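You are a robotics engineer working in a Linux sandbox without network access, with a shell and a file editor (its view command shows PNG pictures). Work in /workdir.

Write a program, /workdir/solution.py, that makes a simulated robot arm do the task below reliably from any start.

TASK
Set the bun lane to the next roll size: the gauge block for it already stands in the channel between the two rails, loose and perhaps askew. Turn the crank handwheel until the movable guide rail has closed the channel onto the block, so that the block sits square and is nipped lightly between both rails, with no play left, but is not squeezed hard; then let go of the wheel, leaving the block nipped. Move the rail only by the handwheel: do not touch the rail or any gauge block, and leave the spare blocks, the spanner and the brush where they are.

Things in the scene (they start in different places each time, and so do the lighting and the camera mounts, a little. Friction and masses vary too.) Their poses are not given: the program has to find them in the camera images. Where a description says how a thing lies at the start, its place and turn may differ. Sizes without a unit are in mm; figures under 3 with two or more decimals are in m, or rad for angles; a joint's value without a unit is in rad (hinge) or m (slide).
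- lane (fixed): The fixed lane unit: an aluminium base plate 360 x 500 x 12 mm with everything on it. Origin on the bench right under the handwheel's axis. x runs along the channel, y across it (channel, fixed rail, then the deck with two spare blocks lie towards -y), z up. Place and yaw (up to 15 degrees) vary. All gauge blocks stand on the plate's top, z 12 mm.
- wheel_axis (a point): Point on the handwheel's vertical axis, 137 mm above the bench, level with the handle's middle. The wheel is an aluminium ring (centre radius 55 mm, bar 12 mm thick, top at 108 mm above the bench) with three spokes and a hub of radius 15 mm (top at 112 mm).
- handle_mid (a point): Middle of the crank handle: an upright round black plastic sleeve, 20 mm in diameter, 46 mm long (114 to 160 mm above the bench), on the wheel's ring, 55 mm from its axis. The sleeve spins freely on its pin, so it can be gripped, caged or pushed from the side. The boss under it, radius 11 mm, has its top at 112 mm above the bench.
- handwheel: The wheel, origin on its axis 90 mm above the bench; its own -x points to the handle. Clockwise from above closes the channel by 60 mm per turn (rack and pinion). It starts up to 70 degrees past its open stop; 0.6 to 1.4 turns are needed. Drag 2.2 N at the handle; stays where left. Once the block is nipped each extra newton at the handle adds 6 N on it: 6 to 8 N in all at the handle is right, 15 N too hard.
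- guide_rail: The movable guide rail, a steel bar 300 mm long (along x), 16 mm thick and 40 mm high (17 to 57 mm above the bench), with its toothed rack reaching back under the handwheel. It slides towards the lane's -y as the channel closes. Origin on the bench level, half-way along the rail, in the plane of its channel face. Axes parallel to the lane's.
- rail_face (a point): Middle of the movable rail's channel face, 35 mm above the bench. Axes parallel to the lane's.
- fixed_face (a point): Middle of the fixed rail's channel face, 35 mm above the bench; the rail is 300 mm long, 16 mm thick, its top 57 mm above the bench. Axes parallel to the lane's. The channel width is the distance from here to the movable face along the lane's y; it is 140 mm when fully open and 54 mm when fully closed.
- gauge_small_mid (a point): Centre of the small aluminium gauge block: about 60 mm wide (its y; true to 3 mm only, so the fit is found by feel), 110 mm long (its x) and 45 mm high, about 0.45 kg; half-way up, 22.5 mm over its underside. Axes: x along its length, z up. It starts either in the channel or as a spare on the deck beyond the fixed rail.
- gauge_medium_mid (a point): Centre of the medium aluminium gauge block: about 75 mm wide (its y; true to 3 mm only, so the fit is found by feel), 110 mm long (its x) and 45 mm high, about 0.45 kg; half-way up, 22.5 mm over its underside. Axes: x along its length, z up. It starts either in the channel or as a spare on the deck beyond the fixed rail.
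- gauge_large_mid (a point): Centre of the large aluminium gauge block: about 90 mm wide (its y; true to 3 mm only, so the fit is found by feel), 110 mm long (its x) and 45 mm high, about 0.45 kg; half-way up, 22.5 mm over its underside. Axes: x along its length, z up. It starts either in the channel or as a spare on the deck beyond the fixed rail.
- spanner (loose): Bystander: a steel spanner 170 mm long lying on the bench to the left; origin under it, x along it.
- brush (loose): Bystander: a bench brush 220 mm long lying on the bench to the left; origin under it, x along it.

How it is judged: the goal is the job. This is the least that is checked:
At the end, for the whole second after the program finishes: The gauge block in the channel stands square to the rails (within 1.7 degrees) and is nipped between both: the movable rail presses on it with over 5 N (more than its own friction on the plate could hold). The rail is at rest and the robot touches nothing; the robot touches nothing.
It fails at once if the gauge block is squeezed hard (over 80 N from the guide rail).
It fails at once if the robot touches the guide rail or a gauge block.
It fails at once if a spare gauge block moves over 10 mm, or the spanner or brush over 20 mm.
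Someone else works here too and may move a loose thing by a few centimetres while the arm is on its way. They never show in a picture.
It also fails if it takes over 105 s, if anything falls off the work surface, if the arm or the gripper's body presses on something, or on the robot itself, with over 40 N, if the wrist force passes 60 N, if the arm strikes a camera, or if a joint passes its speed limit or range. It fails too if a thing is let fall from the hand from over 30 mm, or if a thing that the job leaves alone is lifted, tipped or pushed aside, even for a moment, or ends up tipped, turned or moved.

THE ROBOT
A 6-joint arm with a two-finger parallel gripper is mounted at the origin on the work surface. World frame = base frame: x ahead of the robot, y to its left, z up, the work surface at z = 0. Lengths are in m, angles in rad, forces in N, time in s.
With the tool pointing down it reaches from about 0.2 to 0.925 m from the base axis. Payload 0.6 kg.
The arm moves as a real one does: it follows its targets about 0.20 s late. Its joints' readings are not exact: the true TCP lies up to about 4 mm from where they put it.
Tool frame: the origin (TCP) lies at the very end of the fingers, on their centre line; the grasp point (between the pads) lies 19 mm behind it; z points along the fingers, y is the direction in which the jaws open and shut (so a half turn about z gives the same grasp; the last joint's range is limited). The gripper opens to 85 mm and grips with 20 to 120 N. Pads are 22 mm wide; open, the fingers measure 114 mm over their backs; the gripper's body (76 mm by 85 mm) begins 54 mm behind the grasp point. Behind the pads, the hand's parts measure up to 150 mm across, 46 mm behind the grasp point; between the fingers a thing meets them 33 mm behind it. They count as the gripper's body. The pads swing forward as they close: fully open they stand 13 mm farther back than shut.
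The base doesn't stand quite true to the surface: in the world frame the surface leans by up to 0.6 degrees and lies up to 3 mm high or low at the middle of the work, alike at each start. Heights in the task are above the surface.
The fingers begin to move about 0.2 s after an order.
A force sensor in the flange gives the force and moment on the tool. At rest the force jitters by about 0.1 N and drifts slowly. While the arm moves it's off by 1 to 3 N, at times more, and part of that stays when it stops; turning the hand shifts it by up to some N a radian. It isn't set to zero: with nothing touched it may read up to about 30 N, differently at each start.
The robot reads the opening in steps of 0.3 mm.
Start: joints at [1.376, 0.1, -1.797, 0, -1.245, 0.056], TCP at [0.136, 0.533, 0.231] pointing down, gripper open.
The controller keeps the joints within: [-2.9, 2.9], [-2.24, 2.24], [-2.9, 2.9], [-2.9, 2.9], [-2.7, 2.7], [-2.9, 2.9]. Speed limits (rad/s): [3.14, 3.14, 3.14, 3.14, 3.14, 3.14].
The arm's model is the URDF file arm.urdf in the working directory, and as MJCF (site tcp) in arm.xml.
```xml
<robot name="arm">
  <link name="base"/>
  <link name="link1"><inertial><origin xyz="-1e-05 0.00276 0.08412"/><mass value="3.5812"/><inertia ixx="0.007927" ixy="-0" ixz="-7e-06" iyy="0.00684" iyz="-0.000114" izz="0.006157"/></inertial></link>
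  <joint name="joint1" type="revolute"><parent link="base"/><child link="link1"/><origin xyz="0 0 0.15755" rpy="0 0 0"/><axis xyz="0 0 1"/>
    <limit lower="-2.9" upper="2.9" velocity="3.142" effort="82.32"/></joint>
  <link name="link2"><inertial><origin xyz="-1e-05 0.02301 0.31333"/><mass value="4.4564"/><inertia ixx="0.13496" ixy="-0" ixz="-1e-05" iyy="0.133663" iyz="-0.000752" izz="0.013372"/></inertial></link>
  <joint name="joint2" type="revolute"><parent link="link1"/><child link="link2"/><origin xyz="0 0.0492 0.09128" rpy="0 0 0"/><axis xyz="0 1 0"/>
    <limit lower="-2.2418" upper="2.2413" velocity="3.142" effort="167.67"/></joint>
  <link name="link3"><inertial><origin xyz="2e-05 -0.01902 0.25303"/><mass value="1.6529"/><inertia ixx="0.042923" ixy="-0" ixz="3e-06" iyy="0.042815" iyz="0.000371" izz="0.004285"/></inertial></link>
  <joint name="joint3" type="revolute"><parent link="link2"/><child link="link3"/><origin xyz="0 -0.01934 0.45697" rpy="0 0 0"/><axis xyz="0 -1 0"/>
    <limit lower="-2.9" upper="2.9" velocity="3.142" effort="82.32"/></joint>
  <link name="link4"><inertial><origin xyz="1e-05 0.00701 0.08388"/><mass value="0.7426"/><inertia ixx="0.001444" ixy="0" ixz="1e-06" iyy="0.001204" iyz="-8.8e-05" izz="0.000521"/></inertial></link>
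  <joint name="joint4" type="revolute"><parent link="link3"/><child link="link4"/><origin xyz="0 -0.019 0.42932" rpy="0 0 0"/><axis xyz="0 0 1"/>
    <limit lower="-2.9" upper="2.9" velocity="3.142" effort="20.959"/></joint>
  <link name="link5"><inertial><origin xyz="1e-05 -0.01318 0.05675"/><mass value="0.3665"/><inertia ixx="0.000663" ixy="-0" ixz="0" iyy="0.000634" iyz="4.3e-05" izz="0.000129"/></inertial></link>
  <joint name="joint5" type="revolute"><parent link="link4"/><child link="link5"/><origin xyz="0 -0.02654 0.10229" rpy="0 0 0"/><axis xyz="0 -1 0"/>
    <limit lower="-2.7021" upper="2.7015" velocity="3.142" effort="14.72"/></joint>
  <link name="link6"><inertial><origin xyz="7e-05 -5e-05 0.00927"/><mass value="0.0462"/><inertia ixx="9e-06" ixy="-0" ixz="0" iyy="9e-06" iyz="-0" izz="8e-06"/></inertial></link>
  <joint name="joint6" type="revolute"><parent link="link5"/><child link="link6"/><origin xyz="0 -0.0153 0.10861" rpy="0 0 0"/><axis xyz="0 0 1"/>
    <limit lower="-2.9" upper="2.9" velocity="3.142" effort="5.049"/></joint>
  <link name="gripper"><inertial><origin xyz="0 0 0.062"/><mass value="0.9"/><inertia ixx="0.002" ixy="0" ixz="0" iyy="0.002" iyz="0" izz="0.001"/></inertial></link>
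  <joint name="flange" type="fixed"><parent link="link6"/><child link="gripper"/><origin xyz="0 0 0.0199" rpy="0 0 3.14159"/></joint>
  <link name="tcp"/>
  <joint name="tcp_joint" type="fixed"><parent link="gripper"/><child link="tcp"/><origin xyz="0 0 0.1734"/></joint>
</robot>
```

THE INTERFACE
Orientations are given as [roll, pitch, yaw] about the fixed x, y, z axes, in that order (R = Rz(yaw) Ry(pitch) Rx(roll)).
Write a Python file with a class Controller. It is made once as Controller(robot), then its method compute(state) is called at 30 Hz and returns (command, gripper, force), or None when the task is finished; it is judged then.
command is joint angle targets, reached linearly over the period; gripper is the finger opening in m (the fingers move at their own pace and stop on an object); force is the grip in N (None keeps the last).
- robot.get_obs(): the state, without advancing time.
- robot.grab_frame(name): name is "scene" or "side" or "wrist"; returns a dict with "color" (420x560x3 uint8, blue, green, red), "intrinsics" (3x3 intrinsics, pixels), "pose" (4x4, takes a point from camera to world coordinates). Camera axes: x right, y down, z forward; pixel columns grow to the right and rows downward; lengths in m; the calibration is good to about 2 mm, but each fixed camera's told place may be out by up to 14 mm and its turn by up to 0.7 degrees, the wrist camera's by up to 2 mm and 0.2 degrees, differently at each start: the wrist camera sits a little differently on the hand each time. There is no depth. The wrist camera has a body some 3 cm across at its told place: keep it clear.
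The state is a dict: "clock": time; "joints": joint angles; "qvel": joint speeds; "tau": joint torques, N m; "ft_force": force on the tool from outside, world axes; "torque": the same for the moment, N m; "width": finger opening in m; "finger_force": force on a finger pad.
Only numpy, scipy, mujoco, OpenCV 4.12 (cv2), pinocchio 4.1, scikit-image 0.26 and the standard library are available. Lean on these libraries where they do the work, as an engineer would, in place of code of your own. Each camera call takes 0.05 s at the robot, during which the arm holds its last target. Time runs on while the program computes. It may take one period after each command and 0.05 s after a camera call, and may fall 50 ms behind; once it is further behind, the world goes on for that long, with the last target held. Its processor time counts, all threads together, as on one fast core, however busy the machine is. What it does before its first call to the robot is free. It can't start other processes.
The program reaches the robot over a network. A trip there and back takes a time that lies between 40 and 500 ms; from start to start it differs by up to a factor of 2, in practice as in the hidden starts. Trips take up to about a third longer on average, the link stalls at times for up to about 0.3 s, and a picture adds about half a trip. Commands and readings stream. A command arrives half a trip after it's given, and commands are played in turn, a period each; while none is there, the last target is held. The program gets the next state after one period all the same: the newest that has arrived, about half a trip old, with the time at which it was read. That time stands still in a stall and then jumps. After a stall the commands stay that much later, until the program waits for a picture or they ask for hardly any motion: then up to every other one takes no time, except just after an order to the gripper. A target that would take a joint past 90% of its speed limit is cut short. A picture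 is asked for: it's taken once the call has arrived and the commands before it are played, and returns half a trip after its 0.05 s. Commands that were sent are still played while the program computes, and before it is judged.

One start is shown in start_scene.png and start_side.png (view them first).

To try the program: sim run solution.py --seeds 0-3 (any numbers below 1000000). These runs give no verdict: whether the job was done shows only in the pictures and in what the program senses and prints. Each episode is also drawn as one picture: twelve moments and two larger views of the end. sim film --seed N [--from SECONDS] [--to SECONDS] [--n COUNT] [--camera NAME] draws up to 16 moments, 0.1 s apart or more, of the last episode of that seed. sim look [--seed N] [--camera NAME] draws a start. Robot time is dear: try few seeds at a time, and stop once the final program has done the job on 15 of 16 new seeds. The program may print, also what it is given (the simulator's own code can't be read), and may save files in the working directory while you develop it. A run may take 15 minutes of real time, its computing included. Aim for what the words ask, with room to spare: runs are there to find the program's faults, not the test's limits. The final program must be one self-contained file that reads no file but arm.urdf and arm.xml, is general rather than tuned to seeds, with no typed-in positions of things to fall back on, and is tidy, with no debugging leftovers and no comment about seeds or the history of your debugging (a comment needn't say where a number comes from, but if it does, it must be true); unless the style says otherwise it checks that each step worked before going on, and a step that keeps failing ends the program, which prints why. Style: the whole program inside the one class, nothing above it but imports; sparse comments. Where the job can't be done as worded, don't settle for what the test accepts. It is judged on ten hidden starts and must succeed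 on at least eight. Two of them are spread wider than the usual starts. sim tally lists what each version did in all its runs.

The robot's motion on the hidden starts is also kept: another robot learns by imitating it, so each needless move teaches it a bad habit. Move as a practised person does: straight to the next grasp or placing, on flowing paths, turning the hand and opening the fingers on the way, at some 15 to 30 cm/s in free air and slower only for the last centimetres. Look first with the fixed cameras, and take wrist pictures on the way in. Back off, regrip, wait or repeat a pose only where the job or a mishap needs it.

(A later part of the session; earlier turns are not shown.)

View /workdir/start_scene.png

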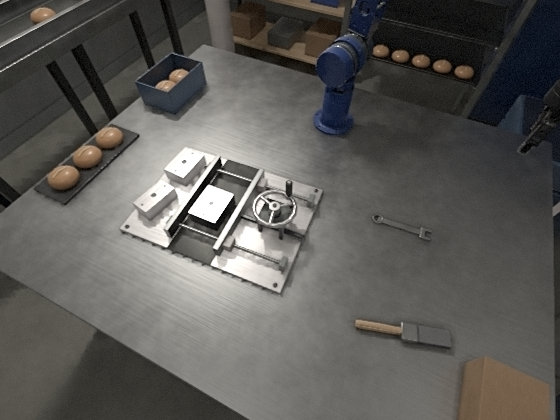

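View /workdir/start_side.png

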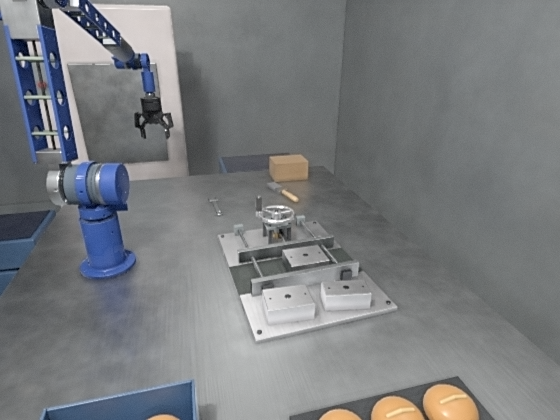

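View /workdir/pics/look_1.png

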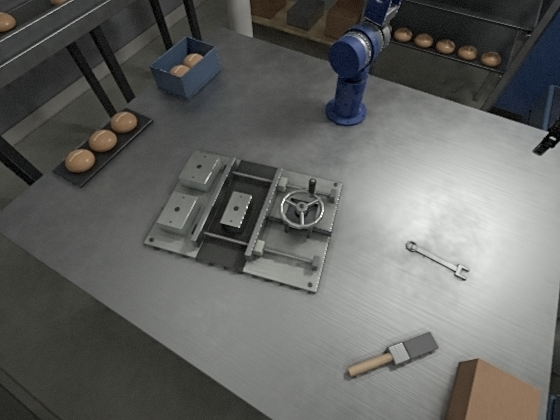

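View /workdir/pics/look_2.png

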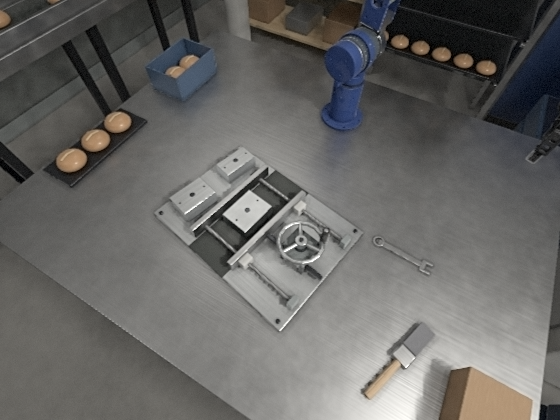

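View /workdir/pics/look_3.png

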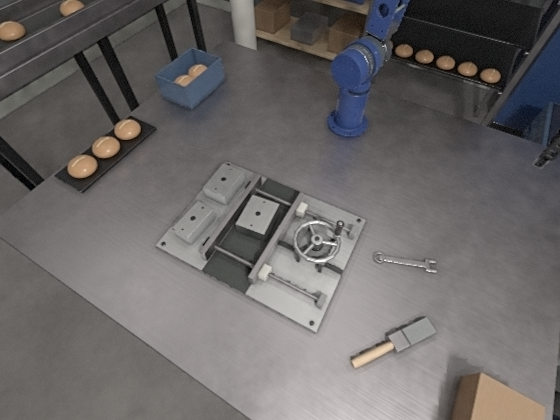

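```bash
cd /workdir; mkdir -p dev data; cat > dev/grab.py <<'E'
import numpy as np, pickle, time, os
class Controller:
    def __init__(s, robot):
        s.r=robot; s.n=0; s.log=[]
    def compute(s, st):
        if s.n==0:
            s.q=np.array(st['joints']); d={}
            for c in ('scene','side','wrist'):
                d[c]=s.r.grab_frame(c); print(c, s.r.get_obs()['clock'], list(d[c].keys()))
            d['st']=st
            k=len(os.listdir('/workdir/data'))
            pickle.dump(d,open('/workdir/data/g%02d.pkl'%k,'wb'))
            if k==0: print(st); print({c:(d[c]['pose'].round(3),d[c]['intrinsics']) for c in ('scene','side','wrist')})
        s.n+=1; s.log.append(round(st['clock'],3))
        if s.n>12: print(s.log); return None
        return s.q,0.085,None
E
sim run dev/grab.py --seeds 0-0; sim run dev/grab.py --seeds 1-9; ls data
```

```text
seed 0: ran (2.73 s)
  peaks (forces smoothed over 0.04 s; joint_speed as a share of its limit): {'wrist_N': 0.02, 'joint_speed': 0.0}
  printed:
    scene 0.2083 ['color', 'intrinsics', 'pose']
    side 0.5417 ['color', 'intrinsics', 'pose']
    wrist 0.8417 ['color', 'intrinsics', 'pose']
    {'clock': 0.0, 'joints': array([ 1.37639467e+00,  9.98111016e-02, -1.79711627e+00,  6.14272498e-05,
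           -1.24474149e+00,  5.63965920e-02]), 'qvel': array([ 0.00078448, -0.00073568, -0.0013951 , -0.00089167, -0.00166198,
           -0.00028107]), 'tau': array([ 1.12909510e-01, -1.90644275e+01,  1.47913392e+01, -4.91752643e-01,
           -2.47718976e-03,  1.89239541e-02]), 'ft_force': array([  5.01899501,   9.30287155, -15.56038847]), 'torque': array([ 0.24303586, -0.30078948, -0.10036237]), 'finger_force': 0.0, 'width': 0.085514}
    {'scene': (array([[-0.437,  0.753, -0.492,  0.912],
           [ 0.9  ,  0.373, -0.228,  0.22 ],
           [ 0.012, -0.542, -0.84 ,  0.816],
           [ 0.   ,  0.   ,  0.   ,  1.   ]]), array([[313.79790606,   0.        , 282.06254866],
           [  0.        , 313.79790606, 206.29609472],
           [  0.        ,   0.        ,   1.        ]])), 'side': (array([[ 0.971, -0.116,  0.211,  0.258],
           [-0.24 , -0.413,  0.879, -0.999],
           [-0.015, -0.903, -0.429,  0.6  ],
           [ 0.   ,  0.   ,  0.   ,  1.   ]]), array([[364.01397855,   0.        , 278.63467004],
           [  0.        , 364.01397855, 211.25850473],
           [  0.        ,   0.        ,   1.        ]])), 'wrist': (array([[ 0.969, -0.235, -0.079,  0.137],
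           [-0.248, -0.919, -0.307,  0.617],
           [-0.   ,  0.317, -0.948,  0.373],
           [ 0.   ,  0.   ,  0.   ,  1.   ]]), array([[294.32735246,   0.        , 286.19418021],
           [  0.        , 294.32735246, 211.81981494],
           [  0.        ,   0.        ,   1.        ]]))}
    [0.0, 0.867, 0.9, 0.925, 0.958, 1.0, 1.025, 1.05, 1.108, 1.133, 1.158, 1.183, 1.217]
seed 0 drawn, picture: /workdir/pics/film_1_0.png
1 run
seed 1: ran (2.45 s)
  peaks (forces smoothed over 0.04 s; joint_speed as a share of its limit): {'wrist_N': 0.02, 'joint_speed': 0.0}
  printed:
    scene 0.15 ['color', 'intrinsics', 'pose']
    side 0.3917 ['color', 'intrinsics', 'pose']
    wrist 0.625 ['color', 'intrinsics', 'pose']
    [0.0, 0.65, 0.683, 0.725, 0.758, 0.792, 0.817, 0.85, 0.875, 0.925, 0.958, 0.983, 1.017]
seed 2: ran (2.57 s)
  peaks (forces smoothed over 0.04 s; joint_speed as a share of its limit): {'wrist_N': 0.02, 'joint_speed': 0.0}
  printed:
    scene 0.2417 ['color', 'intrinsics', 'pose']
    side 0.4917 ['color', 'intrinsics', 'pose']
    wrist 0.7333 ['color', 'intrinsics', 'pose']
    [0.0, 0.767, 0.783, 0.817, 0.858, 0.892, 0.925, 0.958, 0.975, 1.033, 1.058, 1.1, 1.133]
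seed 3: ran (2.35 s)
  peaks (forces smoothed over 0.04 s; joint_speed as a share of its limit): {'wrist_N': 0.02, 'joint_speed': 0.0}
  printed:
    scene 0.1417 ['color', 'intrinsics', 'pose']
    side 0.325 ['color', 'intrinsics', 'pose']
    wrist 0.5417 ['color', 'intrinsics', 'pose']
    [0.0, 0.567, 0.608, 0.642, 0.675, 0.7, 0.742, 0.775, 0.808, 0.842, 0.867, 0.908, 0.925]
seed 4: ran (2.7 s)
  peaks (forces smoothed over 0.04 s; joint_speed as a share of its limit): {'wrist_N': 0.03, 'joint_speed': 0.0}
  printed:
    scene 0.2333 ['color', 'intrinsics', 'pose']
    side 0.525 ['color', 'intrinsics', 'pose']
    wrist 0.8 ['color', 'intrinsics', 'pose']
    [0.0, 0.833, 0.858, 0.892, 0.925, 0.967, 1.0, 1.0, 1.025, 1.1, 1.117, 1.15, 1.192]
seed 5: ran (2.87 s)
  peaks (forces smoothed over 0.04 s; joint_speed as a share of its limit): {'wrist_N': 0.02, 'joint_speed': 0.0}
  printed:
    scene 0.425 ['color', 'intrinsics', 'pose']
    side 0.7083 ['color', 'intrinsics', 'pose']
    wrist 0.9917 ['color', 'intrinsics', 'pose']
    [0.0, 1.025, 1.058, 1.108, 1.125, 1.158, 1.2, 1.225, 1.242, 1.275, 1.317, 1.333, 1.367]
seed 6: ran (2.72 s)
  peaks (forces smoothed over 0.04 s; joint_speed as a share of its limit): {'wrist_N': 0.02, 'joint_speed': 0.0}
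  printed:
    scene 0.175 ['color', 'intrinsics', 'pose']
    side 0.4333 ['color', 'intrinsics', 'pose']
    wrist 0.675 ['color', 'intrinsics', 'pose']
    [0.0, 0.725, 0.75, 0.783, 0.817, 0.85, 0.883, 0.917, 0.95, 0.95, 0.95, 0.95, 0.95]
seed 7: ran (2.44 s)
  peaks (forces smoothed over 0.04 s; joint_speed as a share of its limit): {'wrist_N': 0.02, 'joint_speed': 0.0}
  printed:
    scene 0.15 ['color', 'intrinsics', 'pose']
    side 0.3917 ['color', 'intrinsics', 'pose']
    wrist 0.5917 ['color', 'intrinsics', 'pose']
    [0.0, 0.617, 0.675, 0.7, 0.733, 0.767, 0.808, 0.833, 0.867, 0.908, 0.933, 0.967, 1.008]
seed 8: ran (2.66 s)
  peaks (forces smoothed over 0.04 s; joint_speed as a share of its limit): {'wrist_N': 0.02, 'joint_speed': 0.0}
  printed:
    scene 0.225 ['color', 'intrinsics', 'pose']
    side 0.5167 ['color', 'intrinsics', 'pose']
    wrist 0.7667 ['color', 'intrinsics', 'pose']
    [0.0, 0.817, 0.85, 0.883, 0.917, 0.95, 0.983, 1.017, 1.033, 1.067, 1.108, 1.15, 1.183]
seed 9: ran (2.55 s)
  peaks (forces smoothed over 0.04 s; joint_speed as a share of its limit): {'wrist_N': 0.02, 'joint_speed': 0.0}
  printed:
    scene 0.1917 ['color', 'intrinsics', 'pose']
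    side 0.4417 ['color', 'intrinsics', 'pose']
    wrist 0.6917 ['color', 'intrinsics', 'pose']
    [0.0, 0.725, 0.725, 0.792, 0.833, 0.867, 0.875, 0.908, 0.933, 0.967, 1.033, 1.067, 1.1]
seed 1 drawn, picture: /workdir/pics/film_10_1.png
seed 2 drawn, picture: /workdir/pics/film_10_2.png
seed 3 drawn, picture: /workdir/pics/film_10_3.png
seed 4 drawn, picture: /workdir/pics/film_10_4.png
seed 5 drawn, picture: /workdir/pics/film_10_5.png
seed 6 drawn, picture: /workdir/pics/film_10_6.png
seed 7 drawn, picture: /workdir/pics/film_10_7.png
seed 8 drawn, picture: /workdir/pics/film_10_8.png
seed 9 drawn, picture: /workdir/pics/film_10_9.png
9 run
g00.pkl
g01.pkl
g02.pkl
g03.pkl
g04.pkl
g05.pkl
g06.pkl
g07.pkl
g08.pkl
g09.pkl
```

```bash
cd /workdir; cat > dev/rect.py <<'E'
import numpy as np, cv2, pickle
def rect(f,z,x0,x1,y0,y1,res):
    K=f['intrinsics'];T=np.linalg.inv(f['pose'])
    P=K@T[:3]
    A=np.array([[res,0,x0],[0,-res,y1],[0,0,z],[0,0,1]])
    return cv2.warpPerspective(f['color'],P@A,(int((x1-x0)/res),int((y1-y0)/res)),flags=cv2.INTER_CUBIC|cv2.WARP_INVERSE_MAP)
if __name__=='__main__':
    ims=[];im2=[]
    for k in range(10):
        d=pickle.load(open('data/g%02d.pkl'%k,'rb'))
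        ims.append(rect(d['scene'],0.104,0.3,0.75,-0.25,0.25,0.00125));im2.append(rect(d['side'],0.104,0.3,0.75,-0.25,0.25,0.00125))
    cv2.imwrite('/tmp/z.png',np.vstack([np.hstack(ims[:5]),np.hstack(ims[5:])]))
    cv2.imwrite('/tmp/z2.png',np.vstack([np.hstack(im2[:5]),np.hstack(im2[5:])]))
    cv2.imwrite('/tmp/z3.png',d['wrist']['color'])
E
python3 dev/rect.py
```

View /tmp/z.png

View /tmp/z2.png

View /tmp/z3.png

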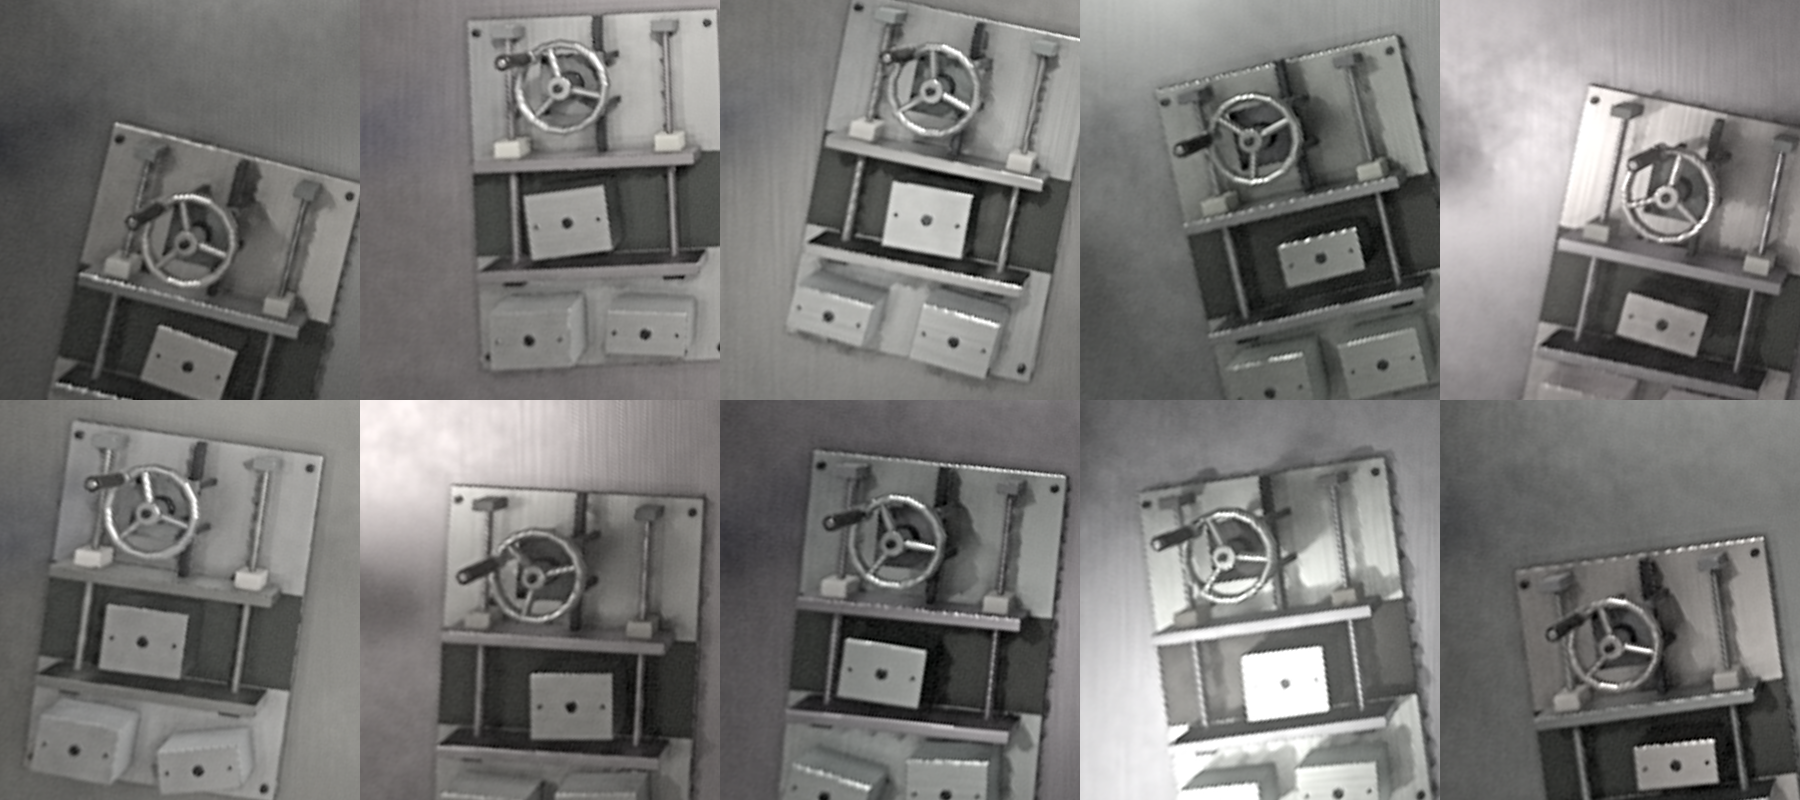

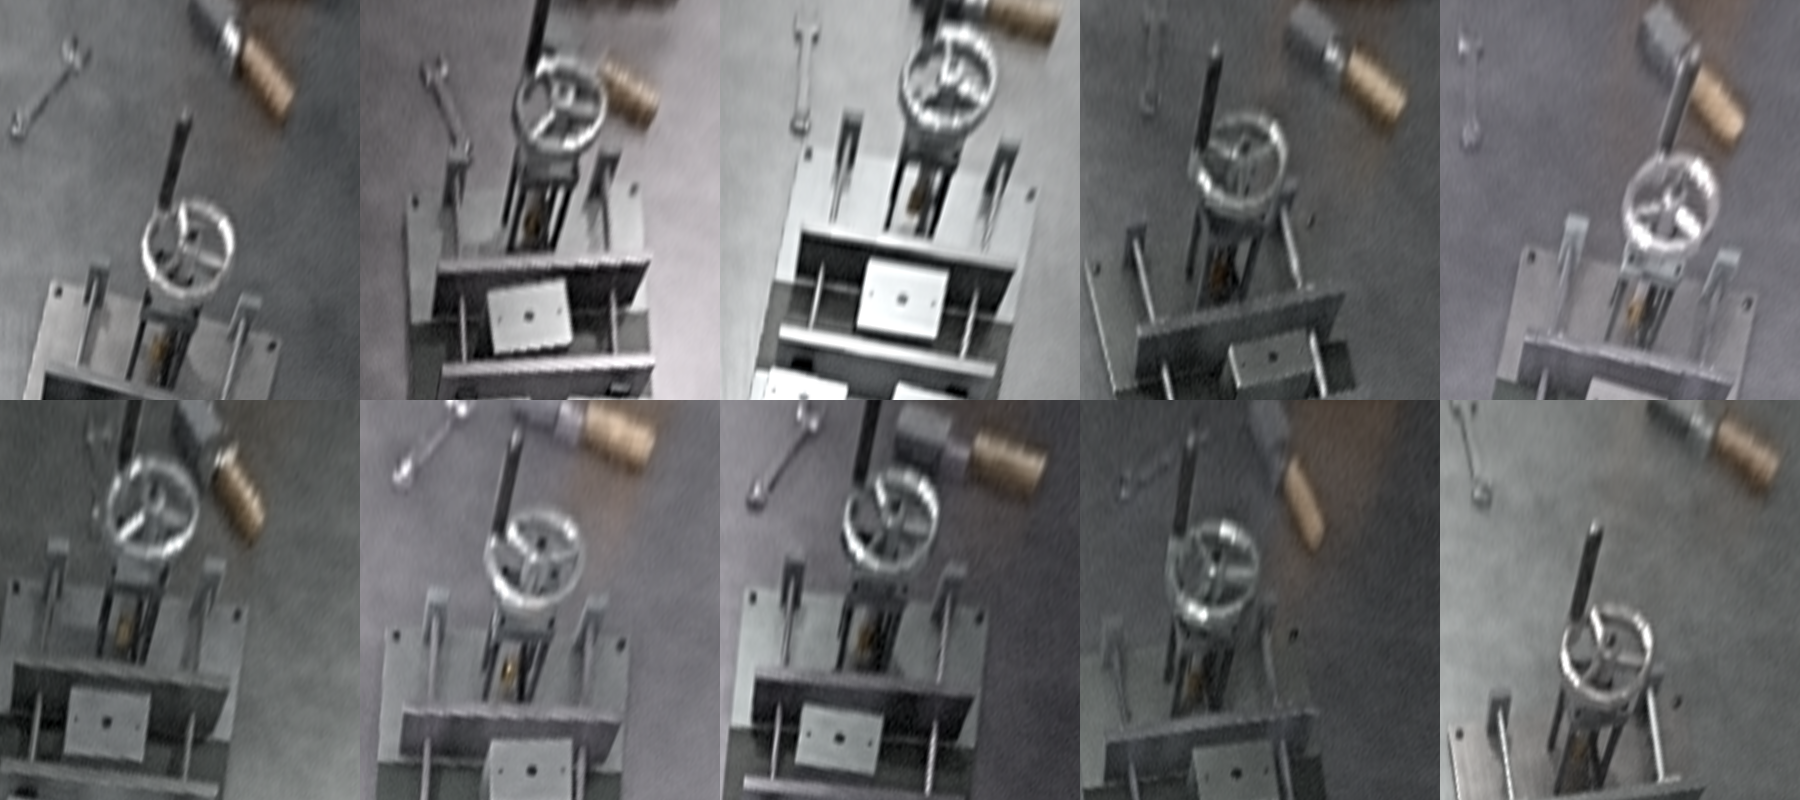

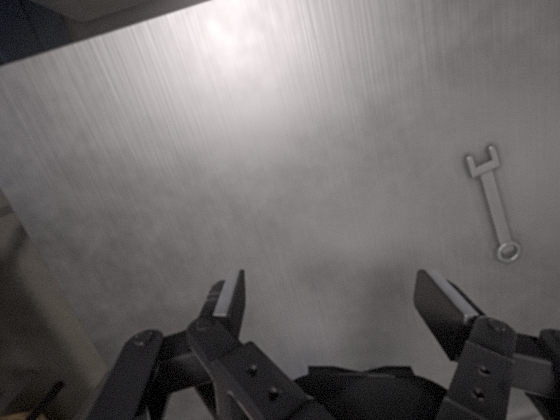

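```bash
cd /workdir; cat > dev/p1.py <<'E'
import numpy as np, cv2, pickle, time, mujoco, glob
def plan_view(f,z,origin,yaw,xr,yr,res):
    c,s=np.cos(yaw),np.sin(yaw)
    A=np.array([[c,-s,origin[0]],[s,c,origin[1]],[0,0,z],[0,0,1]])@np.array([[res,0,xr[0]],[0,res,yr[0]],[0,0,1]])
    H=f['intrinsics']@np.linalg.inv(f['pose'])[:3]@A
    g=cv2.cvtColor(f['color'],cv2.COLOR_BGR2GRAY).astype(np.float32)
    return cv2.warpPerspective(g,H,(round((xr[1]-xr[0])/res)+1,round((yr[1]-yr[0])/res)+1),flags=cv2.INTER_LINEAR|cv2.WARP_INVERSE_MAP,borderMode=cv2.BORDER_REPLICATE)
def edges(im,sig=1.0,soft=0.04):
    l=cv2.GaussianBlur(np.log(im+10),(0,0),sig)
    gx=cv2.Sobel(l,cv2.CV_32F,1,0,scale=1/8);gy=cv2.Sobel(l,cv2.CV_32F,0,1,scale=1/8)
    n=np.hypot(gx,gy)+soft
    return gx/n,gy/n
def ring(f,xr,yr,res):
    im=plan_view(f,0.103,(0,0),0,xr,yr,res); gx,gy=edges(im,0.8)
    n=int(0.068/res); y,x=np.mgrid[-n:n+1,-n:n+1]*res; r=np.hypot(x,y)+1e-9
    w=np.exp(-((r-0.050)/0.002)**2)-np.exp(-((r-0.060)/0.002)**2); w/=abs(w).sum()
    s=cv2.filter2D(gx,-1,(w*x/r).astype(np.float32))+cv2.filter2D(gy,-1,(w*y/r).astype(np.float32))
    _,m,_,(i,j)=cv2.minMaxLoc(s); cv2.circle(s,(i,j),int(0.02/res),0,-1)
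    return np.array([xr[0]+i*res,yr[0]+j*res]),m,s.max()
if __name__=='__main__':
    m=mujoco.MjModel.from_xml_path('arm.xml');dd=mujoco.MjData(m)
    for fn in sorted(glob.glob('data/g*')):
        d=pickle.load(open(fn,'rb'));t=time.process_time()
        print(ring(d['scene'],(0.2,0.92),(-0.5,0.5),0.002),ring(d['side'],(0.2,0.92),(-0.5,0.5),0.002),time.process_time()-t)
        dd.qpos[:]=d['st']['joints'];mujoco.mj_kinematics(m,dd);T=np.eye(4);T[:3,:3]=dd.site_xmat[0].reshape(3,3);T[:3,3]=dd.site_xpos[0]
        X=np.linalg.inv(T)@d['wrist']['pose'];print(X[:3,3].round(4),X[:3,2].round(3),X[:3,0].round(3),d['wrist']['intrinsics'][0])
    print(T.round(3))
E
python3 dev/p1.py
```

```text
(array([ 0.534, -0.05 ]), 0.5825912952423096, np.float32(0.21234137)) (array([ 0.534, -0.058]), 0.5918585062026978, np.float32(0.2042014)) 0.05407981599999995
[ 0.0813 -0.0207 -0.1418] [-0.317 -0.     0.948] [0. 1. 0.] [294.32735246   0.         286.19418021]
(array([0.55 , 0.142]), 0.3716709017753601, np.float32(0.2002979)) (array([0.552, 0.124]), 0.3938924968242645, np.float32(0.24327715)) 0.048733554999999984
[ 0.0813 -0.0207 -0.1418] [-0.317 -0.     0.948] [0. 1. 0.] [294.32735246   0.         286.19418021]
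(array([0.566, 0.138]), 0.48416417837142944, np.float32(0.2649003)) (array([0.588, 0.156]), 0.5100903511047363, np.float32(0.26451293)) 0.04967270400000001
[ 0.0813 -0.0207 -0.1418] [-0.317 -0.     0.948] [0. 1. 0.] [294.32735246   0.         286.19418021]
(array([0.514, 0.076]), 0.5256106853485107, np.float32(0.27977458)) (array([0.5  , 0.052]), 0.4426698088645935, np.float32(0.21633205)) 0.049465583000000035
[ 0.0813 -0.0207 -0.1418] [-0.317 -0.     0.948] [0. 1. 0.] [294.32735246   0.         286.19418021]
(array([0.582, 0.004]), 0.42754417657852173, np.float32(0.21525353)) (array([ 0.588, -0.002]), 0.5271217823028564, np.float32(0.17658374)) 0.05028650300000004
[ 0.0813 -0.0207 -0.1418] [-0.317 -0.     0.948] [0. 1. 0.] [294.32735246   0.         286.19418021]
(array([0.488, 0.108]), 0.6005258560180664, np.float32(0.21482864)) (array([0.49 , 0.116]), 0.5973721742630005, np.float32(0.24383855)) 0.049834033
[ 0.0813 -0.0207 -0.1418] [-0.317 -0.     0.948] [0. 1. 0.] [294.32735246   0.         286.19418021]
(array([0.518, 0.03 ]), 0.5275145173072815, np.float32(0.24817644)) (array([0.52 , 0.054]), 0.4757867455482483, np.float32(0.1973275)) 0.048869199999999946
[ 0.0813 -0.0207 -0.1418] [-0.317 -0.     0.948] [0. 1. 0.] [294.32735246   0.         286.19418021]
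(array([0.518, 0.072]), 0.6184132099151611, np.float32(0.24362883)) (array([0.514, 0.102]), 0.5724948644638062, np.float32(0.21268854)) 0.05053246499999997
[ 0.0813 -0.0207 -0.1418] [-0.317 -0.     0.948] [0. 1. 0.] [294.32735246   0.         286.19418021]
(array([0.482, 0.052]), 0.37456727027893066, np.float32(0.21367723)) (array([0.466, 0.04 ]), 0.5068033337593079, np.float32(0.26234257)) 0.05424716800000007
[ 0.0813 -0.0207 -0.1418] [-0.317 -0.     0.948] [0. 1. 0.] [294.32735246   0.         286.19418021]
(array([ 0.516, -0.056]), 0.5754618048667908, np.float32(0.25367498)) (array([ 0.508, -0.062]), 0.5228263139724731, np.float32(0.20617843)) 0.06845555300000006
[ 0.0813 -0.0207 -0.1418] [-0.317 -0.     0.948] [0. 1. 0.] [294.32735246   0.         286.19418021]
[[ 0.248  0.969 -0.     0.136]
 [ 0.969 -0.248 -0.     0.533]
 [-0.    -0.    -1.     0.231]
 [ 0.     0.     0.     1.   ]]
```

```bash
cd /workdir; cat > dev/p2.py <<'E'
import sys; sys.path.insert(0,'dev')
from p1 import *
def lane_yaw(f,c):
    im=plan_view(f,0.057,c,0,(-0.2,0.2),(-0.30,-0.07),0.002); gx,gy=edges(im,1.2)
    a=np.arctan2(-gx*np.sign(gy),abs(gy)); w=np.hypot(gx,gy)**2
    h,e=np.histogram(a,90,(-np.pi/4,np.pi/4),weights=w); h=cv2.GaussianBlur(h[None],(0,0),1.5)[0]
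    y=(e[h.argmax()]+e[h.argmax()+1])/2
    ys=y+np.radians(np.arange(-2,2.1,0.25)); sc=[]
    for t in ys:
        gy=edges(plan_view(f,0.057,c,t,(-0.15,0.15),(-0.27,-0.06),0.0015),1.0)[1]
        sc.append((gy.mean(1)**2).sum())
    return y,ys[np.argmax(sc)]
if __name__=='__main__':
  for cam in ('scene','side'):
    ims=[]
    for fn in sorted(glob.glob('data/g*')):
        d=pickle.load(open(fn,'rb'));f=d[cam]
        c=ring(f,(0.2,0.92),(-0.5,0.5),0.002)[0]; y=lane_yaw(f,c); print(np.degrees(y))
        ims.append(plan_view(f,0.057,c,y[1],(-0.18,0.18),(-0.30,0.05),0.001)[::-1])
    cv2.imwrite('/tmp/z_%s.png'%cam,np.vstack([np.hstack(ims[:5]),np.hstack(ims[5:])]))
E
python3 dev/p2.py
```

View /tmp/z_scene.png

```text
[-15.500001 -14.000001]
[2.49999993 2.74999993]
[-10.50000029 -11.50000029]
[12.50000006 12.75000006]
[-11.49999975 -11.74999975]
[-7.50000021 -8.00000021]
[-1.50000004 -3.50000004]
[-6.4999999 -5.9999999]
[7.50000021 8.00000021]
[6.4999999 7.9999999]
[-14.49999983 -14.74999983]
[0.5 2.5]
[ -9.49999998 -10.74999998]
[13.50000038 12.75000038]
[-15.500001 -13.500001]
[-6.4999999 -6.9999999]
[ 0.5 -1.5]
[-7.50000021 -5.50000021]
[1.50000004 3.50000004]
[9.49999998 8.49999998]
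[ WARN:0@0.724] global loadsave.cpp:1063 imwrite_ Unsupported depth image for selected encoder is fallbacked to CV_8U.
```

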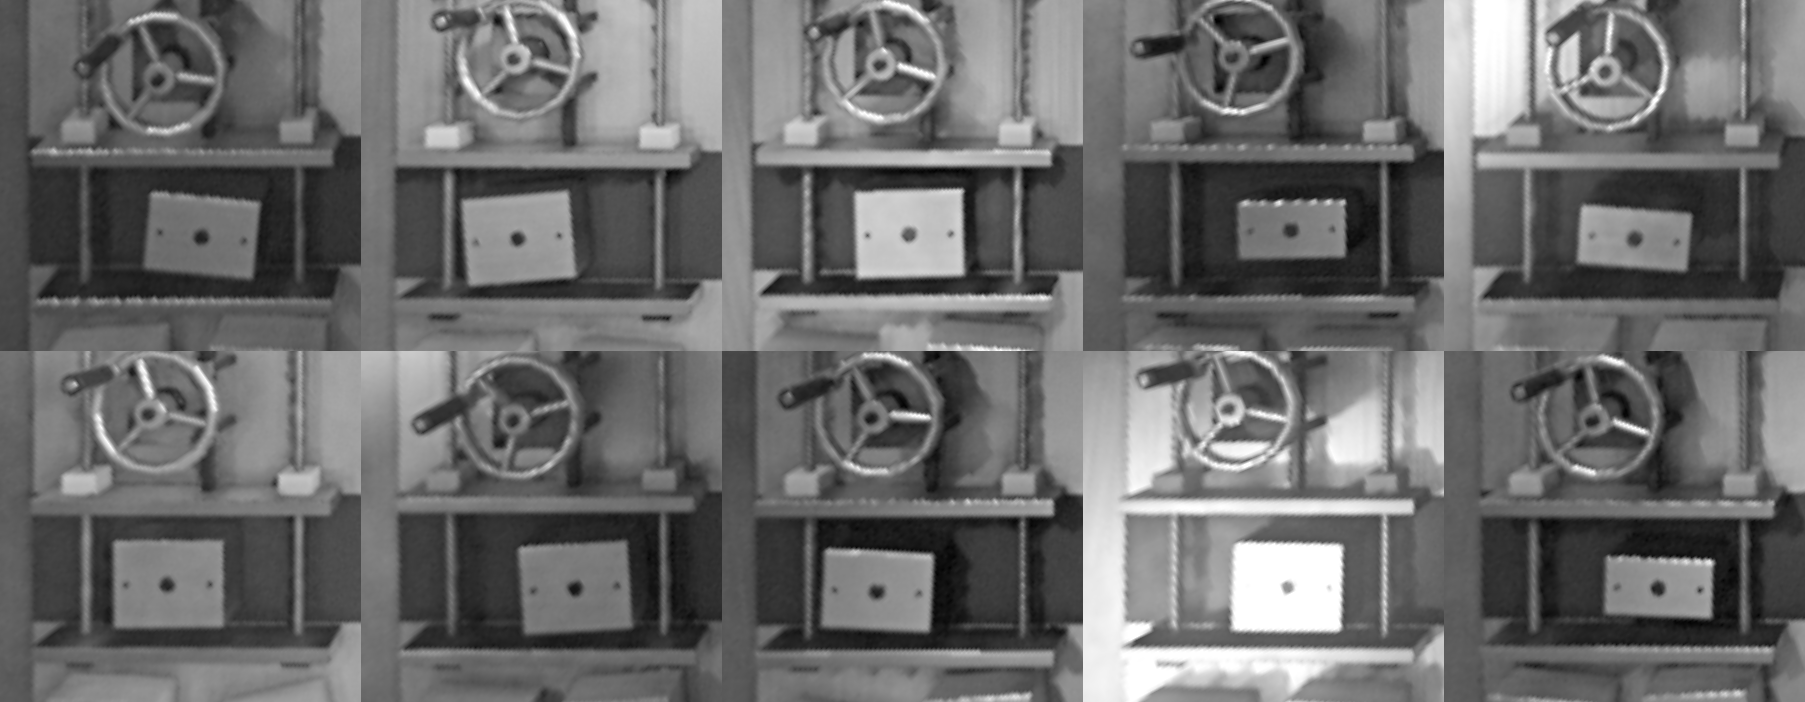

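```bash
cd /workdir; cat > dev/p3.py <<'E'
import sys; sys.path.insert(0,'dev')
from p2 import *
from scipy.ndimage import map_coordinates
def sample(f,P):
    T=np.linalg.inv(f['pose']); u=(P@T[:3,:3].T+T[:3,3])@f['intrinsics'].T
    g=np.log(cv2.cvtColor(f['color'],cv2.COLOR_BGR2GRAY).astype(np.float32)+10)
    return map_coordinates(g,[u[...,1]/u[...,2],u[...,0]/u[...,2]],order=1,mode='nearest')
def handle(f,c):
    a=np.radians(np.arange(0,360,1.0)); p=c+0.055*np.c_[np.cos(a),np.sin(a)]
    v=p-f['pose'][:2,3]; v/=np.linalg.norm(v,axis=1)[:,None]; n=v[:,::-1]*[1,-1]
    off=np.array([-0.014,-0.006,0,0.006,0.014]); z=np.linspace(0.116,0.15,10)
    P=np.zeros((360,5,10,3)); P[...,:2]=(p[:,None]+off[None,:,None]*n[:,None])[:,:,None]; P[...,2]=z
    s=sample(f,P); ins=s[:,1:4].mean(1); sc=(np.minimum(s[:,0],s[:,4])-ins).mean(1)*0.5+ (s[:,[0,4]].mean(1)-ins).mean(1)*0.5
    k=sc.argmax(); return a[k],sc[k],sc[abs((np.arange(360)-k+180)%360-180)>25].max()
if __name__=='__main__':
    for fn in sorted(glob.glob('data/g*')):
        d=pickle.load(open(fn,'rb'))
        o=[]
        for cam in ('scene','side'):
            f=d[cam];c=ring(f,(0.2,0.92),(-0.5,0.5),0.002)[0]; h=handle(f,c); o+=[np.degrees(h[0]),h[1],h[2]]
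        print(np.round(o,2))
E
python3 dev/p3.py
cat > dev/hover.py <<'E'
import sys,os; sys.path.insert(0,'/workdir/dev')
from p3 import *
from scipy.spatial.transform import Rotation as Ro
class Controller:
    def __init__(s,r):
        s.r=r; s.m=mujoco.MjModel.from_xml_path('arm.xml'); s.d=mujoco.MjData(s.m); s.g=s.run(); s.log=[]; print(os.getcwd())
    def fk(s,q):
        s.d.qpos[:]=q; mujoco.mj_kinematics(s.m,s.d); mujoco.mj_comPos(s.m,s.d); return s.d.site_xpos[0].copy(),s.d.site_xmat[0].reshape(3,3).copy()
    def ik(s,p,y):
        R=Ro.from_euler('xyz',[np.pi,0,y]).as_matrix(); J=np.zeros((6,6))
        for _ in range(3):
            a,B=s.fk(s.q); mujoco.mj_jacSite(s.m,s.d,J[:3],J[3:],0)
            s.q=s.q+np.linalg.solve(J,np.r_[p-a,Ro.from_matrix(R@B.T).as_rotvec()])
        s.p=p;s.y=y
        return s.q,s.w,30
    def move(s,p,y,T):
        p0,y0=s.p,s.y; n=int(T*30)
        for i in range(1,n+1):
            u=i/n;u=u**3*(10-15*u+6*u*u); yield s.ik(p0+u*(p-p0),y0+u*(y-y0))
    def run(s):
        s.q=np.array(s.st['joints']); s.p,R=s.fk(s.q); s.y=np.arctan2(R[1,0],R[0,0]); s.w=0.05
        f=s.r.grab_frame('scene'); c=ring(f,(0.2,0.92),(-0.5,0.5),0.002)[0]; a=handle(f,c)[0]
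        h=c+0.055*np.array([np.cos(a),np.sin(a)])
        yield from s.move(np.r_[h,0.205],a-np.pi,3.0)
        w1=s.r.grab_frame('wrist')
        for _ in range(20): yield s.ik(s.p,s.y)
        w2=s.r.grab_frame('wrist')
        k=len(glob.glob('/workdir/data/h*'))
        pickle.dump(dict(scene=f,w1=w1,w2=w2,c=c,a=a,log=s.log),open('/workdir/data/h%02d.pkl'%k,'wb'))
    def compute(s,st):
        s.st=st; o=next(s.g,None); s.log.append((st,s.q)); return o
E
sim run dev/hover.py --seeds 10-12
python3 -c "
import pickle,cv2,numpy as np,glob
D=[pickle.load(open(f,'rb')) for f in sorted(glob.glob('data/h*'))]
cv2.imwrite('/tmp/z.png',np.vstack([np.hstack([d[k]['color'] for d in D]) for k in ('w1','w2')]))
for d in D: print(d['w1']['pose'][:3,3]-d['w2']['pose'][:3,3])"
```

View /tmp/z.png

```text
[134.     0.47   0.32 125.     0.73   0.25]
[140.     0.46   0.4  139.     1.02   0.81]
[125.     0.36   0.34 123.     0.64   0.48]
[181.     1.12   0.5  193.     0.67   0.54]
[1.08e+02 7.60e-01 1.30e-01 9.80e+01 2.90e-01 5.00e-02]
[1.25e+02 4.30e-01 2.10e-01 1.35e+02 5.80e-01 1.20e-01]
[163.     0.94   0.36 155.     0.6    0.58]
[140.     0.67   0.47 141.     0.92   0.51]
[143.     0.87   0.25 144.     0.44   0.15]
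[142.     0.67   0.33 135.     0.82   0.41]
seed 10: ran (6.0 s)
  peaks (forces smoothed over 0.04 s; joint_speed as a share of its limit): {'wrist_N': 0.64, 'joint_speed': 0.32}
  printed:
    /workdir
seed 11: ran (5.75 s)
  peaks (forces smoothed over 0.04 s; joint_speed as a share of its limit): {'wrist_N': 0.4, 'joint_speed': 0.27}
  printed:
    /workdir
seed 12: ran (5.69 s)
  peaks (forces smoothed over 0.04 s; joint_speed as a share of its limit): {'wrist_N': 0.58, 'joint_speed': 0.32}
  printed:
    /workdir
seed 10 drawn, picture: /workdir/pics/film_13_10.png
seed 11 drawn, picture: /workdir/pics/film_13_11.png
seed 12 drawn, picture: /workdir/pics/film_13_12.png
3 run
[-0.00135417  0.00225516  0.00020709]
[-0.0015237   0.00264796  0.0002934 ]
[-0.00239758  0.00444056  0.0002185 ]
```

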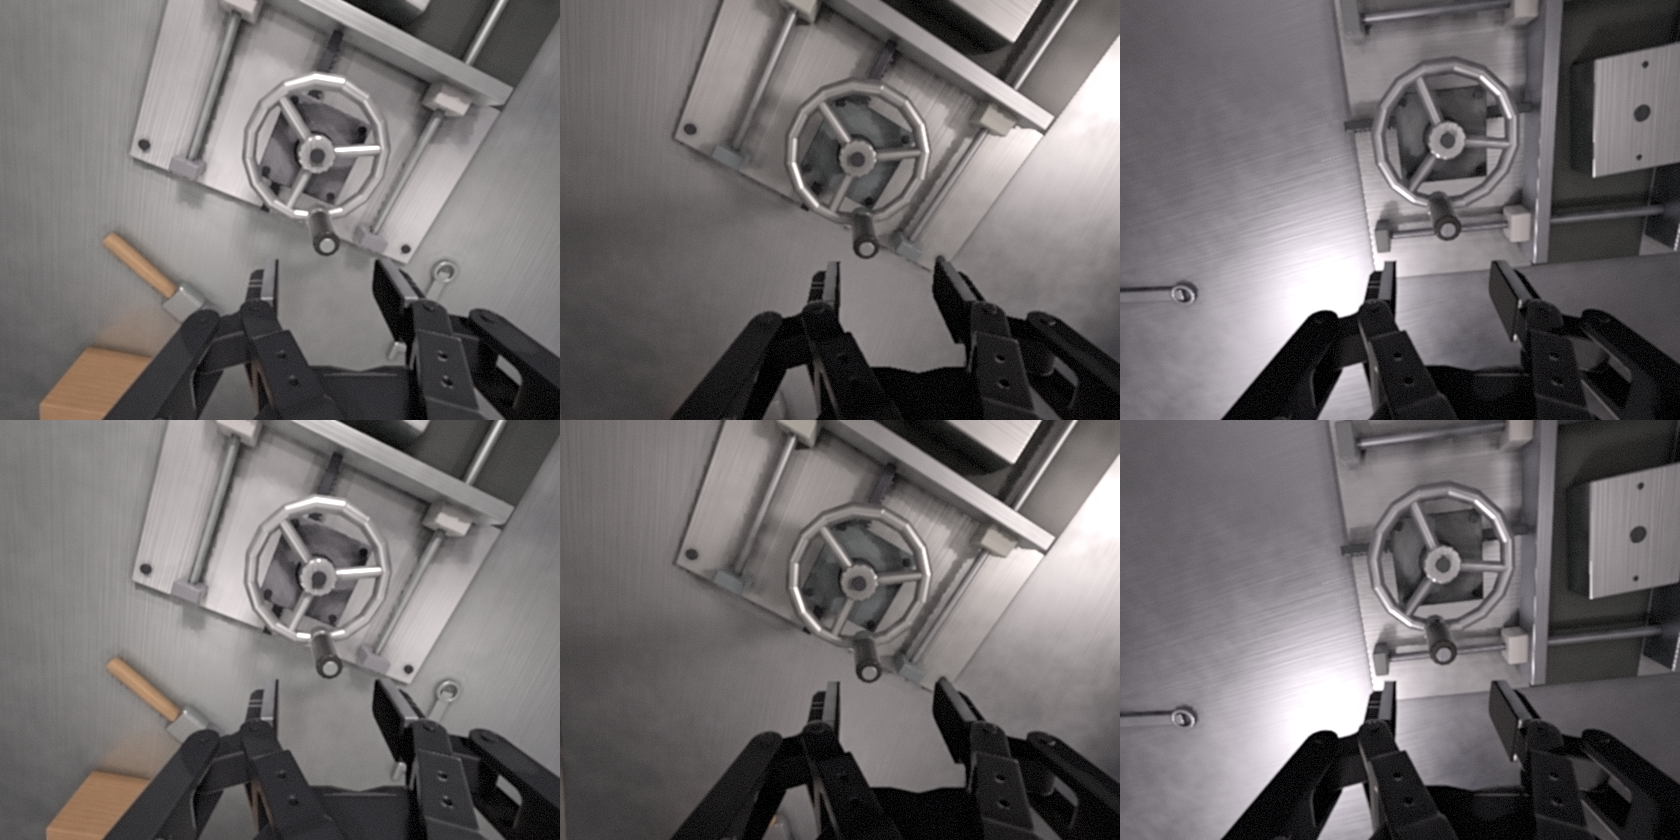

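```bash
cd /workdir; cat > dev/p4.py <<'E'
import sys; sys.path.insert(0,'dev')
from p3 import *
rows=[]
for fn in sorted(glob.glob('data/h*')):
    d=pickle.load(open(fn,'rb'));f=d['w1']
    rows.append(np.vstack([plan_view(f,z,d['c'],0,(-0.09,0.07),(-0.07,0.09),0.0003)[::-1] for z in (0.112,0.16)]))
cv2.imwrite('/tmp/z.png',np.hstack(rows).astype(np.uint8))
E
python3 dev/p4.py
```

View /tmp/z.png

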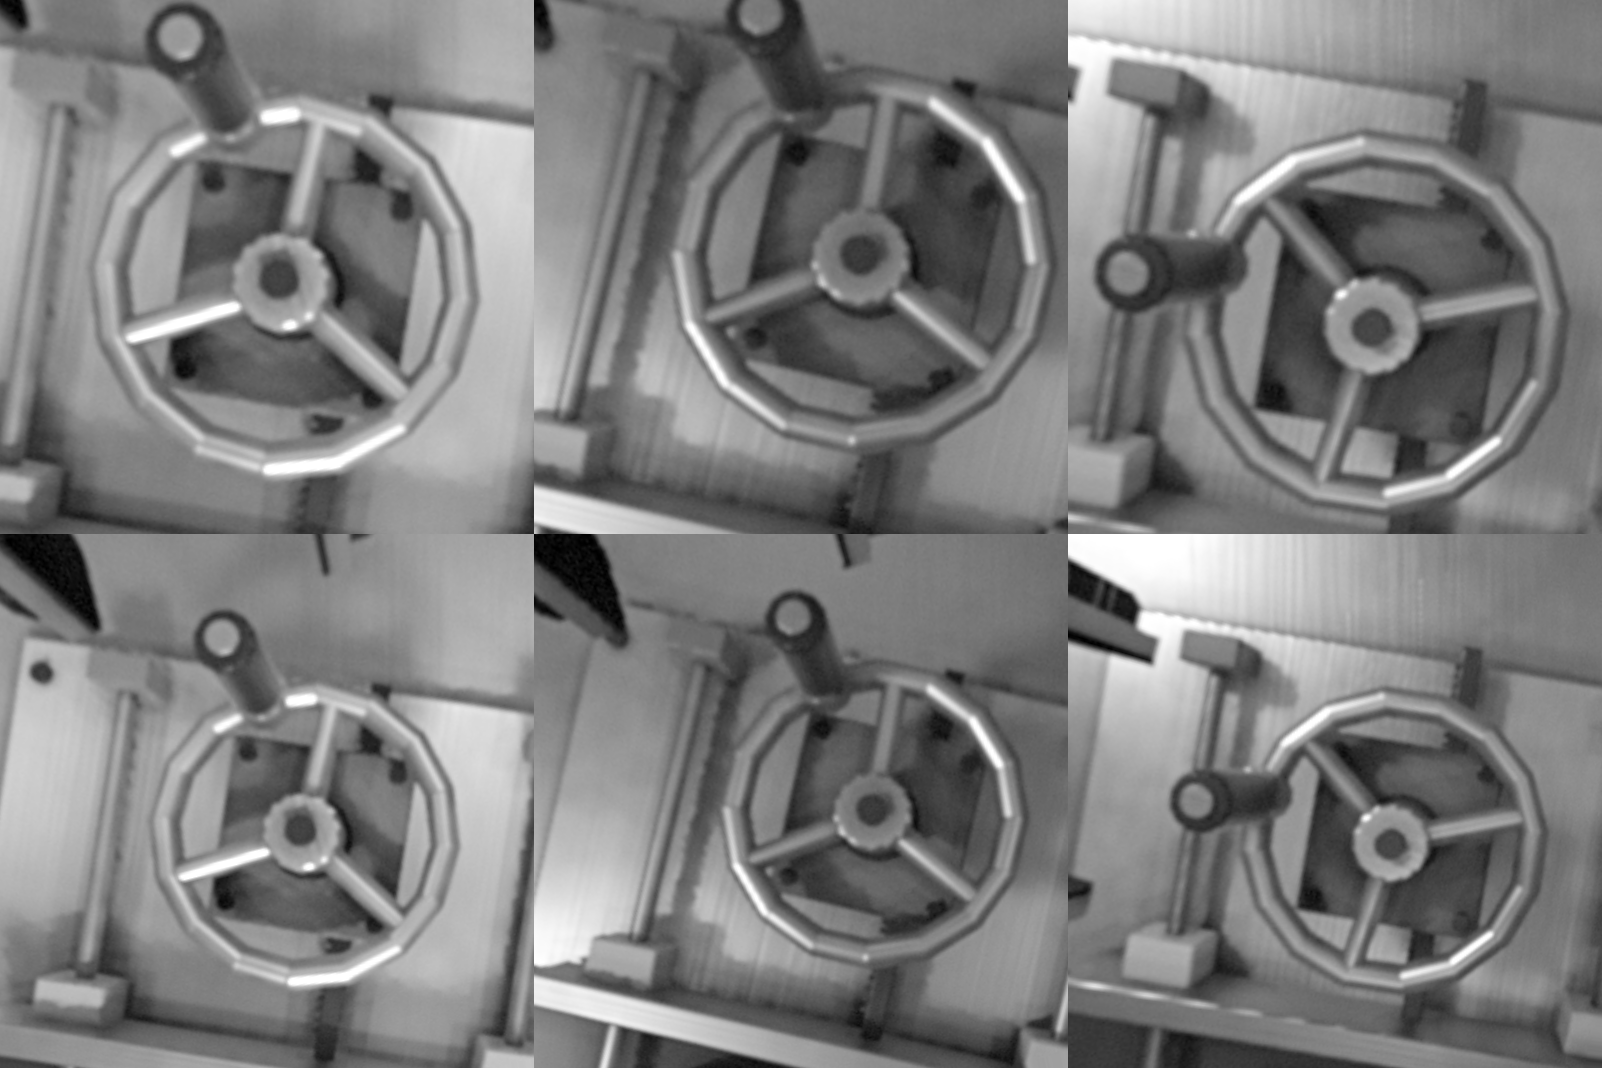

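```bash
cd /workdir; cat > dev/lag.py <<'E'
import pickle,glob,numpy as np
from scipy.optimize import least_squares
from scipy import signal
for fn in sorted(glob.glob('data/h*')):
    L=pickle.load(open(fn,'rb'))['log']
    t=np.array([l[0]['clock'] for l in L]);q=np.array([l[0]['joints'] for l in L]);u=np.array([l[1] for l in L]);F=np.array([l[0]['ft_force'] for l in L])
    n=90
    print(t[:8].round(3),t[86:96].round(3))
    for j in (0,1,2,5):
        tt=np.arange(0,3.2,0.002); uu=np.interp(tt,np.arange(n+1)/30,np.r_[q[0,j],u[:n,j]])-q[0,j]
        def res(p):
            a=np.exp(-0.002/abs(p[1])); y=signal.lfilter([1-a],[1,-a],uu)
            return np.interp(t[2:n]-t[1]-p[0],tt,y)+q[0,j]-q[2:n,j]
        r=least_squares(res,[0.2,0.1]); print(j,r.x.round(3),np.std(r.fun).round(5),(q[-1,j]-u[-1,j]).round(5))
    print((F[::8]-F[0]).round(1).T)
E
python3 dev/lag.py; python3 -c "import matplotlib; print(matplotlib.__version__)"
```

```text
[0.    0.167 0.2   0.225 0.275 0.3   0.342 0.375] [3.008 3.042 3.075 3.108 3.142 3.475 3.5   3.558 3.592 3.625]
0 [0.173 0.115] 0.00131 8e-05
1 [0.177 0.125] 0.00125 -4e-05
2 [0.167 0.134] 0.00134 -3e-05
5 [0.146 0.143] 0.00341 1e-05
[[ 0.  -0.1 -1.2 -1.1 -1.6 -0.7 -1.8  0.7  0.9  1.4  1.6  1.8  1.9  1.8]
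 [ 0.  -0.1  1.   0.7  0.9  1.7  1.4  2.5  1.1  1.9  2.4  1.8  1.9  2. ]
 [ 0.  -0.1  0.1  0.5 -0.6  0.3 -0.3 -0.4  0.   0.4 -1.   0.6  0.1 -0.2]]
[0.    0.208 0.233 0.283 0.292 0.325 0.383 0.417] [3.05  3.075 3.117 3.15  3.183 3.475 3.483 3.542 3.567 3.6  ]
0 [0.158 0.148] 0.00234 0.00011
1 [0.213 0.101] 0.0013 -6e-05
2 [0.204 0.107] 0.00131 -5e-05
5 [0.139 0.168] 0.00272 1e-05
[[ 0.   0.2 -0.4 -0.6 -1.9 -0.9 -0.9 -1.5 -0.5 -1.1  0.1 -1.  -0.5 -0.5]
 [ 0.  -0.1 -0.3  0.3  1.3  1.5  1.7  2.   2.   3.3  3.2  3.5  4.2  4.1]
 [ 0.   0.   0.   0.1 -0.4  0.5  0.7  0.5 -0.8  0.5  1.   0.1  0.4  0. ]]
[0.    0.275 0.308 0.342 0.375 0.408 0.442 0.475] [3.092 3.142 3.175 3.208 3.242 3.658 3.658 3.692 3.767 3.8  ]
0 [0.327 0.118] 0.00323 0.00013
1 [0.329 0.114] 0.0034 -6e-05
2 [0.311 0.131] 0.00363 -5e-05
5 [0.277 0.159] 0.00252 0.0
[[ 0.   0.2  0.1 -0.2  0.1 -0.9 -0.3  0.8  1.1  1.6  2.1  1.5  2.8  2.4]
 [ 0.  -0.1  0.2  0.5  0.9  0.6  1.3  1.6  0.9  1.8  2.   1.1  1.7  1.8]
 [ 0.  -0.   0.1  0.   0.2 -0.4  0.  -1.  -0.4 -0.7  0.2 -0.1  0.2  0.1]]
Traceback (most recent call last):
  File "<string>", line 1, in <module>
    import matplotlib; print(matplotlib.__version__)
    ^^^^^^^^^^^^^^^^^
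ModuleNotFoundError: No module named 'matplotlib'
```

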